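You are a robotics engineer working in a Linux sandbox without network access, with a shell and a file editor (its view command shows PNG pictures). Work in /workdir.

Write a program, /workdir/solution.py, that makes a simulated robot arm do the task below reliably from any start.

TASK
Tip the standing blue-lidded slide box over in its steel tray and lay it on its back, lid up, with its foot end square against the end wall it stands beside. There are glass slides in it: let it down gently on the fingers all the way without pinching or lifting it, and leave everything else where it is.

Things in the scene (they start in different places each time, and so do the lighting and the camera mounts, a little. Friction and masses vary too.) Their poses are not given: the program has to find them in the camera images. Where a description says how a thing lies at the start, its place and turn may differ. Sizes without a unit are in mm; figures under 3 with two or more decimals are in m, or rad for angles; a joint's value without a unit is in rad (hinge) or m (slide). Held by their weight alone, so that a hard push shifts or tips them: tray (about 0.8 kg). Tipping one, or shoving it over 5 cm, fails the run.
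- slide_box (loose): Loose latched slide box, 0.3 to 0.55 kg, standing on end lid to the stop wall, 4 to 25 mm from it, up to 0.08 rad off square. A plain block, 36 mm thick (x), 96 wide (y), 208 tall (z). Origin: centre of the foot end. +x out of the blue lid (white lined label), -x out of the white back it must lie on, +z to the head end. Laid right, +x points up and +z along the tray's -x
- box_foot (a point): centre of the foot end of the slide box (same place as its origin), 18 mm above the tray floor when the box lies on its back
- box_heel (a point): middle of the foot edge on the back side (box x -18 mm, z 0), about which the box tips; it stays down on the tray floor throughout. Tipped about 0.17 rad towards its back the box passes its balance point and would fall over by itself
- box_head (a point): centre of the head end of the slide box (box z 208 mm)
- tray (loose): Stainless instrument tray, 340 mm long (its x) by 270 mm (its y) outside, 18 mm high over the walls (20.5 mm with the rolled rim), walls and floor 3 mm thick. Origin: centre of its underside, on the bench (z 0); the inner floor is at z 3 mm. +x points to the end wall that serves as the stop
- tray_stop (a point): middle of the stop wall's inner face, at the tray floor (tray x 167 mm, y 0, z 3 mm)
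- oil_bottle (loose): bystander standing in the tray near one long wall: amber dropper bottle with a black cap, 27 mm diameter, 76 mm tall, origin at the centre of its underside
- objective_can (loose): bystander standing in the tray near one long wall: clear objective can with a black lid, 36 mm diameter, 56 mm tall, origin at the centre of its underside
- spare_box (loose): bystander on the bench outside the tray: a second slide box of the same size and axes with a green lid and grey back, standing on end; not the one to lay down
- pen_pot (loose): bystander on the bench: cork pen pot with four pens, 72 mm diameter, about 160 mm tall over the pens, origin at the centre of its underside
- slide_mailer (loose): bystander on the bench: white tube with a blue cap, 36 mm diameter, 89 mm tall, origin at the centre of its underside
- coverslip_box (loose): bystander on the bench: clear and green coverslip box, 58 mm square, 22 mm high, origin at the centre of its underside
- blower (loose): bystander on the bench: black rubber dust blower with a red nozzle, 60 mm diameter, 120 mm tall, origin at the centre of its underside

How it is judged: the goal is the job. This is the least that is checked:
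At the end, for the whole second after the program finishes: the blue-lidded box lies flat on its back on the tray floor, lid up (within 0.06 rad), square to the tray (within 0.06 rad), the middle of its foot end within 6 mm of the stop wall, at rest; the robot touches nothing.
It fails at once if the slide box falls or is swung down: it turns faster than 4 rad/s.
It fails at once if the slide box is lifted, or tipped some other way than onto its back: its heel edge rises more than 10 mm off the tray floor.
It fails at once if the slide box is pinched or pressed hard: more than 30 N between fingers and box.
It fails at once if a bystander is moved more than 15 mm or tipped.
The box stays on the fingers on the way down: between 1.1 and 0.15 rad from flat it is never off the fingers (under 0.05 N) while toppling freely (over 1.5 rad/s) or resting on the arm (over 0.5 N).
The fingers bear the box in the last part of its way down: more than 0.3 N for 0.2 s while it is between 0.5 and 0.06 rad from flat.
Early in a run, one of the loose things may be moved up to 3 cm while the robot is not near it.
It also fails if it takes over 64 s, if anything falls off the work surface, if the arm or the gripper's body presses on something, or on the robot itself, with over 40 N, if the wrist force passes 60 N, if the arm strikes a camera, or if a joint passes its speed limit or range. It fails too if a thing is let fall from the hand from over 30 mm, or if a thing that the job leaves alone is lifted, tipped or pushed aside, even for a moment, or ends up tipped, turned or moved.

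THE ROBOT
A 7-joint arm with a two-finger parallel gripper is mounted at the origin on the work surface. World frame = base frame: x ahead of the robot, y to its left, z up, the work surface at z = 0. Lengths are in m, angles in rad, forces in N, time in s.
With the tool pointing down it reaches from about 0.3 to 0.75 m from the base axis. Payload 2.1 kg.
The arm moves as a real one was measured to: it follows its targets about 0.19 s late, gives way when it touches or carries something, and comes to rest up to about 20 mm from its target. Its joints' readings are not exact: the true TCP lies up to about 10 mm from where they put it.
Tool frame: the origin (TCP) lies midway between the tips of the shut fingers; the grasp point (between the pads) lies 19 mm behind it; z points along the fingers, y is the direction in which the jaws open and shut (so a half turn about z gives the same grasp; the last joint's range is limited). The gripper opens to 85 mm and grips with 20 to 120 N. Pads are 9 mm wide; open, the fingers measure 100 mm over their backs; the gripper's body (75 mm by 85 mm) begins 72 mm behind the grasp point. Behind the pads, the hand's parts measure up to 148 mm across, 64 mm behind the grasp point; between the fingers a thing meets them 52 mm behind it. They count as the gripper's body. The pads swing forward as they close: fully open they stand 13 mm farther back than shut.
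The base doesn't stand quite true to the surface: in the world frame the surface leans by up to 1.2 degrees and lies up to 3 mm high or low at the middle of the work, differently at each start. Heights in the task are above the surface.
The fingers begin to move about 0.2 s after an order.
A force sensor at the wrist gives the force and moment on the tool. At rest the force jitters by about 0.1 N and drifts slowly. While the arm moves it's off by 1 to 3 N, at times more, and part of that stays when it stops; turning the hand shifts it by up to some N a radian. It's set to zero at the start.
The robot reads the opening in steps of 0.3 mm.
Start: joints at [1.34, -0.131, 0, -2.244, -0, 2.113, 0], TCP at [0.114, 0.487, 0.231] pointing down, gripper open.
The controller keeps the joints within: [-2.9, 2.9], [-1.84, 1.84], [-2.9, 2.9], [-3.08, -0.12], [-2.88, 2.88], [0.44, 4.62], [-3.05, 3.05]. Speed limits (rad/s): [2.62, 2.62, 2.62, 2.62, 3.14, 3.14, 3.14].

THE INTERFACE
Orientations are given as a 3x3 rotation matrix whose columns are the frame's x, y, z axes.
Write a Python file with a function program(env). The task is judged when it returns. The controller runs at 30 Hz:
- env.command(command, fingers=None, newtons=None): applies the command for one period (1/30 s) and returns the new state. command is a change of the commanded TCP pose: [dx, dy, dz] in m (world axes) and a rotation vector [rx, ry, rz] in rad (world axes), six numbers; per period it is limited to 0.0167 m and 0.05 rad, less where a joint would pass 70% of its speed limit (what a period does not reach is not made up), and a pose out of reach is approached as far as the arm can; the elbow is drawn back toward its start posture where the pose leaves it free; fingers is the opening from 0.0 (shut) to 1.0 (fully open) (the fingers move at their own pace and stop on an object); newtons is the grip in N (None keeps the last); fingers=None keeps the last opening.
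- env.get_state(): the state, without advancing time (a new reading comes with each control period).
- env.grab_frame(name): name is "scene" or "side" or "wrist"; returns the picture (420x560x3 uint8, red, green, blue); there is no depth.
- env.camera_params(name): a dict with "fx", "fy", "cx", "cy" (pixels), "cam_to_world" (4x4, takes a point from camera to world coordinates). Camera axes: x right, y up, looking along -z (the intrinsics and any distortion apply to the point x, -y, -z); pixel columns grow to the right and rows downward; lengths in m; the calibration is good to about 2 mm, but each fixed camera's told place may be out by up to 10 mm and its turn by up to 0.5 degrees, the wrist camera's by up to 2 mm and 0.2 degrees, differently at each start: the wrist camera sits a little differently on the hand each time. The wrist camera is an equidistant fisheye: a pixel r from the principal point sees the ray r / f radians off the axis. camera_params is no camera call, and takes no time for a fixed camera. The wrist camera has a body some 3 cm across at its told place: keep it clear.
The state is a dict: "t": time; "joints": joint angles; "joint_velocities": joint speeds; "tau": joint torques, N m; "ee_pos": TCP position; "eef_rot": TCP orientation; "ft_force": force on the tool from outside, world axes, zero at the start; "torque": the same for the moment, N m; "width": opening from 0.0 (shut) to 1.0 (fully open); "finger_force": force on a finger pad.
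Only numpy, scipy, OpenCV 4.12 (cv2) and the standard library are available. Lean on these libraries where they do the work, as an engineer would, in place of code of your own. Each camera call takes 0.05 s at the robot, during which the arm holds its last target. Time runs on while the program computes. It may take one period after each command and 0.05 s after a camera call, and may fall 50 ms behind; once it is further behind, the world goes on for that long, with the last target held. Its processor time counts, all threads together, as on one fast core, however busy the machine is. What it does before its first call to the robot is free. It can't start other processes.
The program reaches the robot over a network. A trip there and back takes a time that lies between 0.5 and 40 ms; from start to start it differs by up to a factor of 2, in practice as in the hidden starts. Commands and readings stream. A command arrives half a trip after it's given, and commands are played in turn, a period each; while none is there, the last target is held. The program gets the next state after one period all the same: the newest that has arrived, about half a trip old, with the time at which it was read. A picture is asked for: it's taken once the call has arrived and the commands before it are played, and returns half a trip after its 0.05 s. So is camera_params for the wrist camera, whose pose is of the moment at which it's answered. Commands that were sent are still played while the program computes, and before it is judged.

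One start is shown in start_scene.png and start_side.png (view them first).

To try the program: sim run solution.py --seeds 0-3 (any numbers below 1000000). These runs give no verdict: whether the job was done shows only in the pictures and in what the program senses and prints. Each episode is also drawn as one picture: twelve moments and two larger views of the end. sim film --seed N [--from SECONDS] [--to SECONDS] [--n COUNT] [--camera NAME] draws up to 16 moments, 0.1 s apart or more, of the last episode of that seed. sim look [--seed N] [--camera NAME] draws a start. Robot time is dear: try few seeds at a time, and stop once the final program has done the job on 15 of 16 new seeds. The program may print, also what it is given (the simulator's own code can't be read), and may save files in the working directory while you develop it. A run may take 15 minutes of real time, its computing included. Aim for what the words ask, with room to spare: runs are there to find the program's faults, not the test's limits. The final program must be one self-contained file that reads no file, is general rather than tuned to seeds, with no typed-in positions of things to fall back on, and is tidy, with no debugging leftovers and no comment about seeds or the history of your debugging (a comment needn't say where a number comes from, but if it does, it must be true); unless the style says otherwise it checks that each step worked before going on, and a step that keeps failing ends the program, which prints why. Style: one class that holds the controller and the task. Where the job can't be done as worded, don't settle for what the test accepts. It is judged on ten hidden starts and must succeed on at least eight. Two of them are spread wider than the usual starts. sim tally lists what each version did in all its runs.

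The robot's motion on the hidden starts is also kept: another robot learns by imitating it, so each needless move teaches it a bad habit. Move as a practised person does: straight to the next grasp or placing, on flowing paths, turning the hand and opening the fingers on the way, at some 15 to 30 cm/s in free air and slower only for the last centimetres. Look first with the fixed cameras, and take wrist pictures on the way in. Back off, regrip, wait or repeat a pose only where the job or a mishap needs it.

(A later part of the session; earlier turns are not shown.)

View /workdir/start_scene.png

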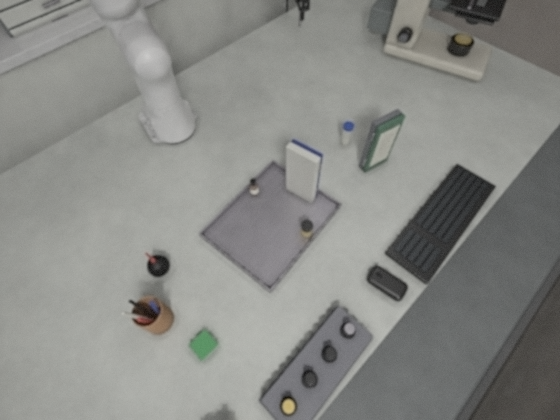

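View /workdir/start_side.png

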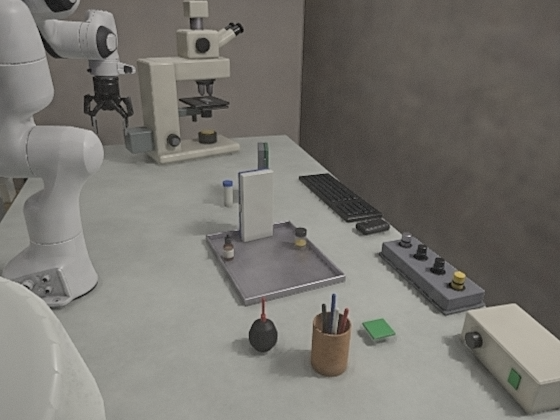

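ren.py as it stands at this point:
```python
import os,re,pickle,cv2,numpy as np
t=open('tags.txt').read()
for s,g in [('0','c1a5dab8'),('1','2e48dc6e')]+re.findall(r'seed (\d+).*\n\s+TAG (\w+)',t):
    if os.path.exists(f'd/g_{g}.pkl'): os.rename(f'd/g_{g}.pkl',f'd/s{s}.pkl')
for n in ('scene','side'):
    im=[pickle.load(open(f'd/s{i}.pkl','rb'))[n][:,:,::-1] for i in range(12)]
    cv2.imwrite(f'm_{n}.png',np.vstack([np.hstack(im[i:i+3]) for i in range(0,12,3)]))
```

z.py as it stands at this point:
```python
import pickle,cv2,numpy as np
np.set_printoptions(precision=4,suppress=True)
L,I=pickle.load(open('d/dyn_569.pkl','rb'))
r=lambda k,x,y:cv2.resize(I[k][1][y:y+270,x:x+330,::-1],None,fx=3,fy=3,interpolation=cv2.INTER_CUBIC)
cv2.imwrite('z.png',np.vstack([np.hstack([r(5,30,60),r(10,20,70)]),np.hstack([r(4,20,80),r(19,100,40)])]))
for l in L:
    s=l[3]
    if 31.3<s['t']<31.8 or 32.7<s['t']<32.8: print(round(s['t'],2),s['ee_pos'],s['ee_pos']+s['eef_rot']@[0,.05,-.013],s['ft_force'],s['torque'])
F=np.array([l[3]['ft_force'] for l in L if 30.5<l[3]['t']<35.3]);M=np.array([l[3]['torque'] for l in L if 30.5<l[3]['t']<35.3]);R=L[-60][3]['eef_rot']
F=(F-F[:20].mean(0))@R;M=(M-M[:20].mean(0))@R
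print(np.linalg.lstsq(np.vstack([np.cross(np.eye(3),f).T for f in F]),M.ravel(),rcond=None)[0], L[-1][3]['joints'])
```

```bash
cd /workdir; cat > solution.py <<'E'
"""Lay the standing slide box on its back in its tray, foot end against the stop wall.

The jaws straddle the head of the box without gripping it. One finger tips the box over
its heel edge and the other bears it down until that fingertip feels the tray floor. The
finger then slips out from under the head and pushes the box home.

Tray and box are found by fitting their edges to pictures: a first look from the scene
camera, then wrist pictures, which place them relative to the hand.
"""
from collections import deque
from itertools import count, product
from types import SimpleNamespace

import cv2
import numpy as np
from scipy.spatial.transform import Rotation

PERIOD = 1 / 30

# Box and tray (m).
BOX_THICK, BOX_WIDE, BOX_TALL = 0.036, 0.096, 0.208
LID_THICK = 0.012
STOP_X, SIDE_Y, FLOOR_Z = 0.167, 0.132, 0.003     # inner faces of the tray
RIM_OUT, RIM_Z = 0.0037, 0.019                    # the rim's outline, seen from above

# Hand (m).
FULL_OPEN = 0.085
FINGER_THICK = 0.0075
FINGER_LINK, FINGER_LINK_INSET = 0.057, 0.006     # the link on which a pad swings
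SENSOR_TO_TIP = np.array([0.0, 0.046, 0.278])     # lever of the bearing finger, tool axes

# The layout vector: the tray's pose in the world, then the box's heel in the tray, its
# turn off square, and how far it is tipped (0 standing, pi/2 lying).
TRAY_X, TRAY_Y, TRAY_Z, TRAY_ROLL, TRAY_PITCH, TRAY_YAW, HEEL_X, HEEL_Y, SKEW, TIP = range(10)
FLAT = np.pi / 2

# What a picture shows on crossing an edge from outside to inside.
BLUER, DARKER, BRIGHTER, DIFFERENT = range(4)

# The plan (m, rad, N).
HOVER = 0.085                  # start of the descent, above the straddle
STRADDLE_OPEN = 0.060
CAGE_OPEN = BOX_THICK + 0.004  # while the box passes its balance point
SEAT_DEPTH = 0.018             # of the box's edge on the pad, from the fingertip
CARRY_TILT = 0.75              # of the hand from upright, at the end of the way down
RELEASE_TILT = 0.56            # steeper, so that the pad ends closer to the floor
PUSH_HEIGHT = 0.012
CREEP = 0.012                  # m/s while feeling for a contact
TOUCH = 1.5
GAP_OK, SKEW_OK, FLAT_OK = 0.0035, 0.025, 0.03


class StepFailed(Exception):
    """A step of the task did not work."""


class BoxLayer:
    """The controller, the vision and the task."""

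    def __init__(self, env):
        self.env = env
        self.state = env.get_state()
        self.layout = np.zeros(10)
        self.opening = FULL_OPEN
        pos, rot = self.hand_pose(self.state)
        self.wanted = self.sent = (pos, rot)
        self.lagged = [(pos, rot), (pos, rot)]
        self.trim = np.zeros(6)
        self.error = np.zeros(6)
        self.error_rate = np.zeros(6)
        self.forces = deque(maxlen=20)
        self.cameras = {name: env.camera_params(name) for name in ("scene", "wrist")}
        mount = np.asarray(self.cameras["wrist"]["cam_to_world"])
        self.mount = (rot.inv().apply(mount[:3, 3] - pos),
                      rot.inv() * Rotation.from_matrix(mount[:3, :3]))

    # ------------------------------------------------------------------ the task

    def run(self):
        try:
            self.first_look()
            self.straddle()
            self.let_down()
            self.slip_out()
            self.push_home()
            self.leave()
        except StepFailed as failure:
            print(f"Stopped: {failure}.")

    def first_look(self):
        """Find box and tray in the scene camera, trying each blue patch as the lid."""
        for _ in range(3):
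            view = self.take_picture("scene")
            guesses = [self.guess_layout(view, top) for top in self.blue_patches(view)]
            if guesses:
                guess = max(guesses, key=lambda scored: scored[0])[1]
                self.layout, seen = self.fit(view, guess, standing=True)
                if seen:
                    return
        raise StepFailed("no blue-lidded box is seen standing in a tray")

    def straddle(self):
        """Sweep over the box and down around its head, aiming anew on the way in."""
        start, start_rot = self.wanted
        aim, aim_rot, _ = self.carry_pose(0.0)
        up = np.array([0.0, 0.0, 1.0])
        way = aim + HOVER * up - start
        length = np.linalg.norm(way)
        sweep = [s / length for s in self.ramp(length, 0.30, 0.5)]
        turn = (aim_rot * start_rot.inv()).as_rotvec()

        def swept(share):
            climb = way[2] * (1 - (1 - share) ** 3 - share)
            return start + share * way + climb * up, Rotation.from_rotvec(share * turn) * start_rot

        for share in sweep[:-6]:
            self.step(*swept(share), FULL_OPEN + share * (STRADDLE_OPEN - FULL_OPEN))
        self.wrist_look("standing box", standing=True)

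        goal, goal_rot, _ = self.carry_pose(0.0)
        twist = (goal_rot * aim_rot.inv()).as_rotvec()
        aim_time = 0.4 + np.linalg.norm(goal - aim) / 0.07
        end_time = aim_time + 0.7
        for k in range(round(end_time / PERIOD)):
            t = (k + 1) * PERIOD
            pos, rot = swept(sweep[min(k - 6, -1)])
            aimed = self.ease(t, 0.0, aim_time)
            sunk = self.ease(t, end_time - 1.2, end_time)
            self.step(pos + aimed * (goal - aim) - sunk * HOVER * up,
                      Rotation.from_rotvec(aimed * twist) * rot)
            if sunk > 0.6 and self.force_rise(up) > 6.0:
                self.glide(HOVER * up, 1.0)
                raise StepFailed("a finger came down on top of the box")

    def let_down(self):
        """Swing the head about the heel until the bearing fingertip feels the floor."""
        seat_height = SEAT_DEPTH * np.cos(CARRY_TILT) + FINGER_THICK * np.sin(CARRY_TILT)
        arc = BOX_TALL * np.arccos(seat_height / BOX_TALL)
        up = self.tray_axes()[2]
        for s in self.ramp(arc - 0.006, 0.11, 0.10, overrun=0.025):
            self.step(*self.carry_pose(s / BOX_TALL))
            if s > arc - 0.012 and self.force_rise(up) > TOUCH:
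                break
        else:
            raise StepFailed("the fingertip did not find the tray floor")
        self.stop_here()
        self.layout[[SKEW, TIP]] = 0.0, arc / BOX_TALL
        self.wrist_look("lowered box")

    def slip_out(self):
        """Draw the finger back along the floor, so that the head slides down its pad."""
        for _ in range(3):
            tip, tilt = self.fingertip()
            length = max(tip[0] - self.head_edge()[0], 0.0) + 0.005
            for s in self.ramp(length, 0.014, 0.04):
                lean = tilt + (RELEASE_TILT - tilt) * self.ease(s, 0.0, length)
                self.step(*self.finger_pose(tip - [s, 0.0, 0.0], lean))
            self.layout[TIP] = FLAT
            self.wrist_look("lying box")
            if self.lies_flat() and self.fingertip()[0][0] < self.head_edge()[0]:
                return
        raise StepFailed("the box does not come off the finger")

    def push_home(self):
        """Push the head until the foot meets the wall, steering the box square."""
        for _ in range(3):
            self.push()
            self.wrist_look("pushed box")
            if abs(self.layout[SKEW]) > SKEW_OK:
                self.glide(self.tray_axes()[1] * BOX_TALL * self.layout[SKEW], 1.0)
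                self.wrist_look("squared box")
            if self.is_home():
                return
            self.glide(-0.008 * self.tray_axes()[0], 0.6)
        raise StepFailed(f"the box will not go home: {self.describe()}")

    def push(self):
        tip, tilt = self.fingertip()
        head = self.head_edge()
        reach = max(head[0] - tip[0], 0.003)
        length = max(STOP_X - BOX_TALL - tip[0], 0.008)
        forward = self.tray_axes()[0]
        for s in self.ramp(length - 0.006, 0.06, 0.10, overrun=0.016):
            side = (self.layout[HEEL_Y] - head[1]) * self.ease(s, reach, max(length, reach + 0.01))
            rise = (FLOOR_Z + PUSH_HEIGHT - tip[2]) * self.ease(s, 0.0, reach)
            self.step(*self.finger_pose(tip + [s, side, rise], tilt))
            if s > length - 0.005 and self.force_rise(forward) > TOUCH:
                break
        self.stop_here()
        self.layout[[HEEL_X, SKEW]] = STOP_X, 0.0

    def leave(self):
        """Draw the hand back and up, and check how the box was left."""
        forward, _, up = self.tray_axes()
        start, rot = self.wanted
        for s in self.ramp(0.10, 0.18, 0.35):
            share = s / 0.10
            self.step(start - 0.05 * share * (2 - share) * forward + 0.08 * share ** 2 * up, rot)
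        self.wrist_look("laid box")
        if not self.is_home():
            raise StepFailed(f"the box did not stay home: {self.describe()}")
        print(f"Done: {self.describe()}.")

    def lies_flat(self):
        return abs(self.layout[TIP] - FLAT) < FLAT_OK

    def is_home(self):
        return (self.lies_flat() and STOP_X - self.layout[HEEL_X] < GAP_OK
                and abs(self.layout[SKEW]) < SKEW_OK)

    def describe(self):
        return (f"the box is {1000 * (STOP_X - self.layout[HEEL_X]):.1f} mm from the wall, "
                f"{self.layout[SKEW]:.3f} rad off square, "
                f"{FLAT - self.layout[TIP]:.3f} rad off flat")

    # ------------------------------------------------------------------ geometry

    @staticmethod
    def hand_pose(state):
        return np.array(state["ee_pos"]), Rotation.from_matrix(state["eef_rot"])

    @staticmethod
    def tray_pose(layout):
        """World pose of the tray, for one layout or for a stack of them."""
        return layout[..., :TRAY_ROLL], Rotation.from_euler("xyz", layout[..., TRAY_ROLL:HEEL_X])

    @classmethod
    def box_pose(cls, layout):
        """World pose of the box's axes at its heel."""
        pos, rot = cls.tray_pose(layout)
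        heel = layout[..., HEEL_X:TIP] * [1, 1, 0] + [0, 0, FLOOR_Z]
        return pos + rot.apply(heel), rot * Rotation.from_euler("ZY", layout[..., SKEW:] * [1, -1])

    def tray_axes(self):
        return self.tray_pose(self.layout)[1].as_matrix().T

    def in_tray(self, point):
        return self.tray_axes() @ (point - self.tray_pose(self.layout)[0])

    def head_edge(self):
        """Middle of the edge between the box's head and its back, in the tray."""
        heel, rot = self.box_pose(self.layout)
        return self.in_tray(heel + rot.apply([0.0, 0.0, BOX_TALL]))

    @staticmethod
    def pad_tip(opening):
        """Tip of the bearing finger's pad face in the tool frame."""
        reach = np.sqrt(FINGER_LINK ** 2 - (np.array([opening / 2, 0.0]) - FINGER_LINK_INSET) ** 2)
        return np.array([0.0, opening / 2, reach[0] - reach[1]])

    def fingertip(self):
        """Where the bearing fingertip is wanted in the tray, and the hand's tilt."""
        pos, rot = self.wanted
        along = self.tray_axes() @ rot.apply([0.0, 0.0, 1.0])
        tip = self.in_tray(pos + rot.apply(self.pad_tip(self.opening)))
        return tip, np.arctan2(along[0], -along[2])

    @staticmethod
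    def hand_in_tray(tilt, skew):
        """The hand leaning away from the stop wall, its y axis to the bearing finger."""
        return Rotation.from_euler("ZYZX", [skew, -tilt, 0, 0][:3] and [skew, -tilt, -np.pi / 2]) \
            if False else Rotation.from_euler("ZYZ", [skew, np.pi - tilt, -np.pi / 2])

    def finger_pose(self, tip, tilt, skew=0.0, opening=FULL_OPEN):
        """TCP pose and opening that put the bearing fingertip at a point of the tray."""
        origin, tray = self.tray_pose(self.layout)
        rot = tray * self.hand_in_tray(tilt, skew)
        return origin + tray.apply(tip) - rot.apply(self.pad_tip(opening)), rot, opening

    def carry_pose(self, tipped):
        """TCP pose and opening for the box tipped by the given angle.

        The hand turns with the box until it is past its balance point. After that it turns
        less and less, to stay clear of the tray, and the jaws open to give the head room.
        """
        parting, span = 0.3, 2 * (CARRY_TILT - 0.3)
        past = np.clip(tipped - parting, 0.0, span)
        tilt = min(tipped, parting) + past - past ** 2 / (2 * span)
        slack = (STRADDLE_OPEN - CAGE_OPEN) * (1 - self.ease(tipped, 0.0, 0.12))
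        opening = CAGE_OPEN + slack + (FULL_OPEN - CAGE_OPEN) * self.ease(tipped, parting, 1.25)
        skew = self.layout[SKEW] * (1 - self.ease(tipped, 0.85, 1.35))
        box = Rotation.from_euler("ZY", [skew, -tipped])
        seat = [*self.layout[[HEEL_X, HEEL_Y]], FLOOR_Z] + box.apply([-0.6 * slack, 0.0, BOX_TALL])
        tip = seat + self.hand_in_tray(tilt, skew).apply([0.0, 0.0, SEAT_DEPTH])
        return self.finger_pose(tip, tilt, skew, opening)

    # ------------------------------------------------------------------ the controller

    @staticmethod
    def ease(value, start, end):
        """Rises smoothly from 0 at start to 1 at end."""
        x = np.clip((value - start) / (end - start), 0.0, 1.0)
        return x * x * (3 - 2 * x)

    @staticmethod
    def ramp(length, speed, accel, overrun=0.0):
        """Distance covered after each period; creeps on past the end if given an overrun."""
        end_speed = CREEP if overrun else 0.002
        s = 0.0
        for k in count(1):
            braking = np.sqrt(end_speed ** 2 + 2 * accel * max(length - s, 0.0))
            s += PERIOD * min(accel * k * PERIOD, speed, braking)
            yield min(s, length + overrun)
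            if s >= length + overrun:
                return

    @staticmethod
    def between(start, end):
        return np.r_[end[0] - start[0], (end[1] * start[1].inv()).as_rotvec()]

    @staticmethod
    def moved(pose, change):
        return pose[0] + change[:3], Rotation.from_rotvec(change[3:]) * pose[1]

    def step(self, pos, rot, opening=None):
        """Command one period toward the wanted pose.

        The arm is expected to follow with its usual lag. What it strays from that, through
        joint friction and load, a PID loop takes out.
        """
        self.wanted = (pos, rot)
        self.opening = self.opening if opening is None else opening
        gain = np.repeat([1.2, 0.5], 3)
        target = self.moved(self.wanted, self.trim + gain * (self.error + 0.08 * self.error_rate))
        change = self.between(self.sent, target)
        change /= max(1.0, np.linalg.norm(change[:3]) / 0.016, np.linalg.norm(change[3:]) / 0.048)
        self.sent = self.moved(self.sent, change)
        self.observe(self.env.command(change, self.opening / FULL_OPEN, 20))

    def observe(self, state):
        """Take in a new reading: update the lag model, the tracking error and the force."""
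        elapsed = state["t"] - self.state["t"]
        self.state = state
        if elapsed <= 0:
            return
        parts = max(1, round(elapsed / PERIOD))
        share = 1 - np.exp(-elapsed / parts / 0.085)
        for _, stage in product(range(parts), (0, 1)):
            leader = self.lagged[0] if stage else self.wanted
            pose = self.lagged[stage]
            self.lagged[stage] = self.moved(pose, share * self.between(pose, leader))
        pose = self.hand_pose(state)
        error = self.between(pose, self.lagged[1])
        self.error_rate = (error - self.error) / max(elapsed, PERIOD)
        self.error = error
        limit = np.repeat([0.025, 0.06], 3)
        self.trim = np.clip(self.trim + np.repeat([5.0, 2.0], 3) * PERIOD * error, -limit, limit)

        # Across the lever to the fingertip, the moment gives the force with far less noise.
        lever = pose[1].apply(SENSOR_TO_TIP)
        force = np.cross(state["torque"], lever) + lever * (lever @ state["ft_force"])
        self.forces.append(force / (lever @ lever))

    def force_rise(self, axis):
        """By how much the force along an axis has just changed, for two readings running."""
        along = np.array(self.forces) @ axis
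        return np.abs(along[-2:] - np.median(along[:-6])).min()

    def stop_here(self):
        """Want the place where the hand is, so that it presses no further."""
        pos = self.hand_pose(self.state)[0]
        self.wanted = (pos, self.wanted[1])
        self.lagged = [(pos, rot) for _, rot in self.lagged]
        self.error[:3] = self.error_rate[:3] = 0.0
        self.step(*self.wanted)

    def glide(self, shift, duration):
        start, rot = self.wanted
        for k in range(round(duration / PERIOD)):
            self.step(start + shift * self.ease((k + 1) * PERIOD, 0.0, duration), rot)

    # ------------------------------------------------------------------ vision

    def take_picture(self, name):
        """A view: the camera's pose, a blueness and a grey image, and what the hand hides."""
        before = self.state
        image = self.env.grab_frame(name)
        self.observe(self.env.get_state())
        params = self.cameras[name]
        red, green, blue = cv2.split(cv2.GaussianBlur(image.astype(np.float32), (0, 0), 0.8))
        view = SimpleNamespace(
            fisheye=name == "wrist", blue=blue - np.maximum(red, green),
            grey=(red + green + blue) / 3, hidden=np.zeros(image.shape[:2], np.uint8),
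            focal=np.array([params["fx"], params["fy"]]),
            centre=np.array([params["cx"], params["cy"]]))
        if view.fisheye:
            share = np.interp(self.state["t"] - 0.04, [before["t"], self.state["t"]], [0, 1])
            pose = self.hand_pose(before)
            pos, rot = self.moved(pose, share * self.between(pose, self.hand_pose(self.state)))
            view.pos, view.axes = pos + rot.apply(self.mount[0]), (rot * self.mount[1]).as_matrix()
            self.hide_hand(view, pos, rot)
        else:
            place = np.asarray(params["cam_to_world"])
            view.pos, view.axes = place[:3, 3], place[:3, :3]
        return view

    def hide_hand(self, view, pos, rot):
        _, pad, tip = self.pad_tip(self.state["width"] * FULL_OPEN)
        blocks = [((-0.007, 0.007), (pad - 0.003, pad + 0.011), (tip - 0.04, tip + 0.003)),
                  ((-0.010, 0.010), (pad - 0.003, pad + 0.020), (tip - 0.06, tip - 0.025)),
                  ((-0.020, 0.020), (pad - 0.003, pad + 0.040), (-0.12, tip - 0.052)),
                  ((-0.020, 0.020), (0.0, 0.07), (-0.13, -0.085))]
        for block, side in product(blocks, (1, -1)):
            corners = np.array(list(product(*block))) * [1, side, 1]
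            pixels = self.project(view, pos + rot.apply(corners))
            cv2.fillConvexPoly(view.hidden, cv2.convexHull(pixels.round().astype(np.int32)), 1)

    @staticmethod
    def project(view, points):
        local = (points - view.pos) @ (view.axes * [1, -1, -1])
        across, depth = local[..., :2], local[..., 2:]
        if not view.fisheye:
            return view.centre + view.focal * across / depth
        radius = np.hypot(local[..., :1], local[..., 1:2]) + 1e-9
        return view.centre + view.focal * across * (np.arctan2(radius, depth) / radius)

    @staticmethod
    def sample(image, pixels, outside=np.nan):
        return cv2.remap(image, pixels.astype(np.float32), None, cv2.INTER_LINEAR,
                         borderValue=outside)

    @staticmethod
    def blue_patches(view):
        """The largest blue patches of a fixed view, placed at the height of the box's head."""
        _, _, stats, centres = cv2.connectedComponentsWithStats((view.blue > 16).astype(np.uint8))
        areas = stats[1:, cv2.CC_STAT_AREA]
        for i in np.argsort(-areas)[:5]:
            if areas[i] >= 15:
                x, y = (centres[i + 1] - view.centre) / view.focal
                ray = view.axes @ [x, -y, -1.0]
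                yield view.pos + ray * (FLOOR_Z + BOX_TALL - view.pos[2]) / ray[2]

    def guess_layout(self, view, top):
        """The best (score, layout) with the head of the standing box near a given point."""
        heel_x = STOP_X - BOX_THICK - 0.015
        boxes = []
        for yaw in np.linspace(-np.pi, np.pi, 36, endpoint=False):
            layout = np.zeros(10)
            layout[:2] = top[:2] - (heel_x + BOX_THICK) * np.array([np.cos(yaw), np.sin(yaw)])
            layout[[TRAY_YAW, HEEL_X]] = yaw, heel_x
            boxes.append(self.search(view, layout, "box", 0.03, 0.005, 0.0))
        box_score, layout = max(boxes, key=lambda scored: scored[0])
        layout = self.with_tray_moved(layout, layout[HEEL_X] - heel_x, layout[HEEL_Y], 0.0)
        tray_score, layout = self.search(view, layout, "tray", 0.048, 0.006, 0.24)
        return box_score + tray_score, layout

    def with_tray_moved(self, layout, x, y, turn):
        """The layout with the tray moved along its own axes and the box left where it is."""
        moved = layout.copy()
        moved[:TRAY_ROLL] += self.tray_pose(layout)[1].apply([x, y, 0.0])
        moved[[TRAY_YAW, SKEW]] += turn, -turn
        heel = [layout[HEEL_X] - x, layout[HEEL_Y] - y, 0.0]
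        moved[[HEEL_X, HEEL_Y]] = Rotation.from_euler("z", -turn).apply(heel)[:2]
        return moved

    def wrist_look(self, what, standing=False):
        """Update the layout from a wrist picture, searching widely where it may be far off."""
        for attempt in range(3):
            view = self.take_picture("wrist")
            layout = self.layout
            if standing or attempt:
                layout = self.search(view, layout, "box", 0.052, 0.004, 0.08)[1]
                layout = self.search(view, layout, "tray", 0.05, 0.005, 0.04)[1]
            else:
                layout = self.search(view, layout, "box", 0.015, 0.003, 0.04)[1]
            layout, seen = self.fit(view, layout, standing)
            if seen:
                self.layout = layout
                return
        raise StepFailed(f"the wrist camera cannot make out the {what} in its tray")

    @staticmethod
    def tray_edges(eye):
        """(start, end, inward direction, look) of the tray's edges seen from a point."""
        half = np.array([STOP_X, SIDE_Y, 0.0])
        for axis, sign in product((0, 1), (1, -1)):
            out, along = sign * np.eye(3)[axis], np.eye(3)[1 - axis] * (half - 0.005)
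            rim = out * (half + RIM_OUT) + [0.0, 0.0, RIM_Z]
            floor = out * half + [0.0, 0.0, FLOOR_Z]
            if (eye - floor) @ out > 0:
                rim[2] = 0.0
            else:
                yield floor - along, floor + along, -out, BRIGHTER
            yield rim - along, rim + along, -out, DARKER

    @staticmethod
    def box_edges(eye):
        """(start, end, inward direction, look) of the outlines of lid and body."""
        x = np.eye(3)[0]
        seam = BOX_THICK - LID_THICK
        corners = np.array([[0, -1, 0], [0, 1, 0], [0, 1, 2], [0, -1, 2]]) * [0, BOX_WIDE, BOX_TALL] / 2
        sides = [(corners[i], corners[(i + 1) % 4]) for i in range(4)]
        facing = [(eye - a) @ np.cross(b - a, x) > 0 for a, b in sides]
        for i, (a, b) in enumerate(sides):
            across = np.cross(x, b - a)
            if facing[i] != (eye[0] > BOX_THICK):
                yield a + BOX_THICK * x, b + BOX_THICK * x, -x if facing[i] else across, BLUER
            if facing[i] != (eye[0] < 0):
                yield a, b, x if facing[i] else across, DIFFERENT
            if facing[i]:
                yield a + seam * x, b + seam * x, x, BLUER
            if facing[i] != facing[i - 1]:
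                inward = (b if facing[i] else corners[i - 1]) - a
                yield a + seam * x, a + BOX_THICK * x, inward, BLUER
                yield a, a + seam * x, inward, DIFFERENT

    def edge_points(self, view, layout, thing, spacing):
        """Points on a thing's visible edges, in its own frame, with their image normals."""
        pose = self.box_pose if thing == "box" else self.tray_pose
        edges = self.box_edges if thing == "box" else self.tray_edges
        origin, rot = pose(layout)
        rows = []
        for start, end, inward, look in edges(rot.inv().apply(view.pos - origin)):
            length = np.linalg.norm(end - start)
            number = max(2, round(length / spacing))
            rest = np.r_[(end - start) / length, inward / np.linalg.norm(inward), look]
            shares = (np.arange(number)[:, None] + 0.7) / (number + 0.4)
            rows.append(np.c_[start + shares * (end - start), np.tile(rest, (number, 1))])
        local, along, inward, looks = np.split(np.vstack(rows), [3, 6, 9], axis=1)
        world = origin + rot.apply(local)
        pixels = self.project(view, world)
        tangent, inside = (self.project(view, world + 0.001 * rot.apply(direction)) - pixels
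                           for direction in (along, inward))
        normals = tangent[:, ::-1] * [1, -1] / np.linalg.norm(tangent, axis=1, keepdims=True)
        normals *= np.sign(np.sum(normals * inside, axis=1, keepdims=True))
        keep = self.sample(view.hidden, pixels[None], outside=1)[0] == 0
        if thing == "tray":
            keep &= ~self.behind_box(view, layout, world)
        else:
            keep &= ~self.behind_wall(view, layout, world)
        return SimpleNamespace(pose=pose, local=local[keep], pixels=pixels[keep],
                               normals=normals[keep], looks=looks[keep, 0])

    def behind_box(self, view, layout, points):
        heel, rot = self.box_pose(layout)
        eye, rays = rot.inv().apply(view.pos - heel), rot.inv().apply(points - view.pos)
        faces = np.array([[0, -BOX_WIDE / 2, 0], [BOX_THICK, BOX_WIDE / 2, BOX_TALL]])
        crossings = (faces + [[-0.004], [0.004]] - eye)[:, None] / (rays + 1e-12)
        return crossings.min(axis=0).max(axis=1) < crossings.max(axis=0).min(axis=1)

    def behind_wall(self, view, layout, points):
        origin, rot = self.tray_pose(layout)
        eye, points = rot.inv().apply(view.pos - origin), rot.inv().apply(points - origin)
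        at_rim = points + (eye - points) * (RIM_Z - points[:, 2:]) / (eye[2] - points[:, 2:])
        return (points[:, 2] < RIM_Z) & (at_rim[:, 0] > STOP_X)

    def contrast(self, view, pixels, normals, looks):
        """How strongly the picture changes, as each edge should, over +-normal at pixels."""
        blue, grey = (self.sample(image, pixels + normals) - self.sample(image, pixels - normals)
                      for image in (view.blue, view.grey))
        return np.nan_to_num(np.choose(looks.astype(int), [1.5 * blue, -grey, grey, np.abs(grey)]))

    def search(self, view, layout, thing, reach, pitch, turn):
        """Try a thing at a grid of places and turns; return the best (score, layout)."""
        edge = self.edge_points(view, layout, thing, 0.024 if thing == "box" else 0.04)
        if not len(edge.local):
            return 0.0, layout
        shifts = np.arange(-reach, reach + 1e-6, pitch)
        turns = np.arange(-turn, turn + 1e-6, 0.04)
        origin, rot = edge.pose(layout)
        axes = self.tray_pose(layout)[1].as_matrix().T
        places = np.array(list(product(shifts, shifts)))
        scores = []
        for angle in turns:
            points = origin + (Rotation.from_rotvec(angle * axes[2]) * rot).apply(edge.local)
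            pixels = self.project(view, points + (places @ axes[:2])[:, None])
            normals = edge.normals * (3.0 if view.fisheye else 1.8)
            scores.append(np.tanh(self.contrast(view, pixels, normals, edge.looks) / 30).mean(axis=1))
        i, j = np.unravel_index(np.argmax(scores), np.shape(scores))
        if thing == "tray":
            return scores[i][j], self.with_tray_moved(layout, *places[j], turns[i])
        moved = layout.copy()
        moved[HEEL_X:TIP] += *places[j], turns[i]
        return scores[i][j], moved

    def fit(self, view, guess, standing):
        """Fit the layout to the edges near it. Also says whether both things were seen."""
        spread = np.array([0.01, 0.01, 0.004, 0.008, 0.008, 0.05, 0.02, 0.02, 0.1,
                           1e-5 if standing else 0.05])
        layout = guess.copy()
        for window in (7, 4, 3):
            offsets = np.arange(-window, window + 0.1, 0.25)
            nudged = layout + 1e-5 * np.eye(10)
            found = []
            for thing, spacing in (("box", 0.006), ("tray", 0.01)):
                edge = self.edge_points(view, layout, thing, spacing)
                if len(edge.local) < 15:
                    return guess, False
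                probes = edge.pixels + offsets[:, None, None] * edge.normals
                strength = self.contrast(view, probes, edge.normals, edge.looks)
                origins, rots = edge.pose(nudged)
                points = origins[:, None] + edge.local @ rots.as_matrix().transpose(0, 2, 1)
                slopes = np.sum((self.project(view, points) - edge.pixels) * edge.normals, axis=2)
                found.append((slopes.T / 1e-5, offsets[strength.argmax(axis=0)],
                              strength.max(axis=0) > 6, np.full(len(edge.local), thing == "box")))
            jacobian, misses, clear, on_box = map(np.concatenate, zip(*found))
            change = np.zeros(10)
            for scale in np.geomspace(window / 2, 0.7, 6):
                weighted = jacobian.T * clear / (1 + ((misses - jacobian @ change) / scale) ** 2)
                change = np.linalg.solve(weighted @ jacobian + np.diag(4 / spread ** 2),
                                         weighted @ misses + 4 * (guess - layout) / spread ** 2)
            layout += change
        matched = clear & (np.abs(misses - jacobian @ change) < 1.5)
        view.support = matched[on_box].mean(), matched[~on_box].mean()
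        return layout, min(view.support) > 0.45


def program(env):
    cv2.setNumThreads(1)
    BoxLayer(env).run()
E
python3 - <<'E'
s=open('/workdir/solution.py').read()
a=s.index('        return Rotation.from_euler("ZYZX"');b=s.index('    def finger_pose')
s=s[:a]+'        return Rotation.from_euler("ZYZ", [skew, np.pi - tilt, -np.pi / 2])\n\n'+s[b:]
open('/workdir/solution.py','w').write(s)
E
cat > off.py <<'E'
import pickle,cv2,numpy as np,time
from solution import *
np.set_printoptions(precision=4,suppress=True,linewidth=200)
class Fake:
    def __init__(s,st,P): s.s=st;s.P=P
    def get_state(s): return s.s
    def camera_params(s,n): return s.P[n]
    def grab_frame(s,n): s.s=getattr(s,'after',s.s);return s.im
def draw(b,view,lay,im,k=2):
    o=cv2.resize(im[:,:,::-1],None,fx=k,fy=k,interpolation=cv2.INTER_CUBIC)
    o[cv2.resize(view.hidden,None,fx=k,fy=k)>0,2]+=25
    for th in('box','tray'):
        e=b.edge_points(view,lay,th,.008)
        for p,l in zip(e.pixels,e.looks): cv2.circle(o,tuple(((p+.5)*k*16-8).astype(int)),20,[(0,255,255),(0,0,255),(0,255,0),(255,0,255)][int(l)],-1,cv2.LINE_AA,4)
    return o
def spy(b):
    f=b.take_picture
    def g(n): b.view=f(n);return b.view
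    b.take_picture=g
def mont(im,n,fn):
    im=im+[im[0]*0]*(-len(im)%n);cv2.imwrite(fn,np.vstack([np.hstack(im[i:i+n]) for i in range(0,len(im),n)]))
if __name__=='__main__':
    cv2.setNumThreads(1);O=[]
    print(BoxLayer.hand_in_tray(.3,0).as_matrix())
    for i in range(14):
        D=pickle.load(open(f'd/s{i}.pkl','rb'));e=Fake(D['s'],{n:D[n+'_p'] for n in('scene','wrist')});e.im=D['scene']
        b=BoxLayer(e);spy(b);t=time.process_time()
        try:b.first_look()
        except StepFailed as x:print(x)
        print(i,b.layout,np.array(b.view.support),len(list(b.blue_patches(b.view))),round(time.process_time()-t,3))
        O.append(draw(b,b.view,b.layout,e.im)[190:680,360:840])
        if i==1:b1=b
    mont(O,4,'z.png');O=[];b=b1;e=b.env;l0=b.layout.copy()
    L,I=pickle.load(open('d/dyn_569.pkl','rb'))
    for k in (3,4,5,8,10,13,19):
        n,e.im,p,b.state,e.after,c=I[k];b.layout=l0.copy();t=time.process_time()
        try:b.wrist_look('x',True)
        except StepFailed as x:print(x)
        print(k,b.layout,np.array(b.view.support),round(time.process_time()-t,3),e.after['ee_pos']-I[k][3]['ee_pos']);O.append(draw(b,b.view,b.layout,e.im))
    mont([O[1],O[2],O[4],O[6]],2,'z2.png')
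E
python3 off.py
```

View /workdir/z.png

View /workdir/z2.png

```text
[[-0.     -0.9553  0.2955]
 [-1.      0.      0.    ]
 [-0.     -0.2955 -0.9553]]
no blue-lidded box is seen standing in a tray
0 [ 0.5574 -0.0116 -0.0004 -0.0008  0.0006  2.0391  0.1228 -0.0418 -0.0088 -0.    ] [0.297 0.095] 2 0.431
1 [ 0.6356  0.06    0.0031  0.0023 -0.0043  1.9836  0.1196 -0.0003  0.0396 -0.    ] [0.8    0.7207] 2 0.108
no blue-lidded box is seen standing in a tray
2 [ 0.5802  0.0566 -0.0002  0.0012  0.0007  1.8793  0.0925 -0.0302  0.224  -0.    ] [0.1455 0.1224] 3 0.457
no blue-lidded box is seen standing in a tray
3 [ 0.5589  0.025  -0.0022 -0.0025 -0.0038  1.7372  0.1175  0.001   0.0795  0.    ] [0.4    0.6207] 3 0.464
4 [ 0.5342 -0.079   0.0034  0.0062 -0.002   1.3729  0.1231  0.0003 -0.0493  0.    ] [0.6424 0.784 ] 2 0.106
no blue-lidded box is seen standing in a tray
5 [ 0.6418 -0.0344  0.0074  0.0004 -0.0059  1.5426  0.1161 -0.009   0.0421  0.    ] [0.3879 0.7483] 3 0.459
no blue-lidded box is seen standing in a tray
6 [ 0.5854  0.1461 -0.0002 -0.0005  0.      2.3428  0.1125 -0.0284 -0.2582  0.    ] [0.3231 0.0503] 1 0.173
7 [ 0.5459  0.1502 -0.     -0.0011 -0.004   1.5021  0.1211  0.007   0.1401  0.    ] [0.4909 0.6621] 3 0.155
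no blue-lidded box is seen standing in a tray
8 [ 0.2986  0.244   0.      0.      0.0004  0.0504  0.1621 -0.0234  0.101  -0.    ] [0.1418 0.0584] 1 0.178
9 [ 0.5972 -0.0204  0.0065  0.0035 -0.004   1.8733  0.1336  0.0082  0.1297  0.    ] [0.4815 0.8219] 2 0.114
no blue-lidded box is seen standing in a tray
10 [ 0.6293 -0.0514 -0.0014 -0.0018  0.0014  2.1372  0.112  -0.0491 -0.1405 -0.    ] [0.5154 0.1117] 2 0.326
11 [ 0.4796 -0.0141  0.0007  0.004  -0.0012  1.3302  0.1038  0.0267 -0.0915  0.    ] [0.8    0.6294] 3 0.155
12 [ 0.448   0.1357 -0.0056 -0.0067 -0.0022  1.4386  0.1136 -0.0033 -0.078   0.    ] [0.697  0.7234] 2 0.108
no blue-lidded box is seen standing in a tray
13 [ 0.6188  0.095  -0.0008  0.0023  0.0005  2.2729  0.1363 -0.0395 -0.2269 -0.    ] [0.4923 0.0829] 3 0.492
3 [ 0.6503  0.0606  0.0024  0.0059  0.0009  2.0094  0.12   -0.0043 -0.0359 -0.    ] [0.8316 0.8611] 0.022 [ 0.0132 -0.0088 -0.0001]
4 [ 0.6481  0.0627  0.0007  0.0059  0.0085  2.0131  0.1192  0.0008 -0.0176 -0.    ] [0.6414 0.7286] 0.025 [ 0.0086 -0.0045 -0.0003]
5 [ 0.6431  0.0613 -0.0006  0.0046  0.0214  2.0101  0.1164 -0.0005 -0.0278 -0.    ] [0.7697 0.648 ] 0.027 [-0.      0.0001 -0.    ]
8 [ 0.6426  0.0633 -0.0001  0.0035  0.0211  2.014   0.116  -0.0005 -0.0358 -0.    ] [0.777  0.6149] 0.026 [-0.      0.0001 -0.    ]
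10 [ 0.6428  0.0635  0.0005  0.0033  0.0213  2.0116  0.116  -0.0002 -0.0298 -0.    ] [0.7622 0.6081] 0.024 [ 0. -0. -0.]
the wrist camera cannot make out the x in its tray
13 [ 0.6356  0.06    0.0031  0.0023 -0.0043  1.9836  0.1196 -0.0003  0.0396 -0.    ] [0.3333 0.6325] 0.075 [-0.0001  0.      0.    ]
the wrist camera cannot make out the x in its tray
19 [ 0.6356  0.06    0.0031  0.0023 -0.0043  1.9836  0.1196 -0.0003  0.0396 -0.    ] [0.3833 0.4474] 0.061 [-0.  0.  0.]
```

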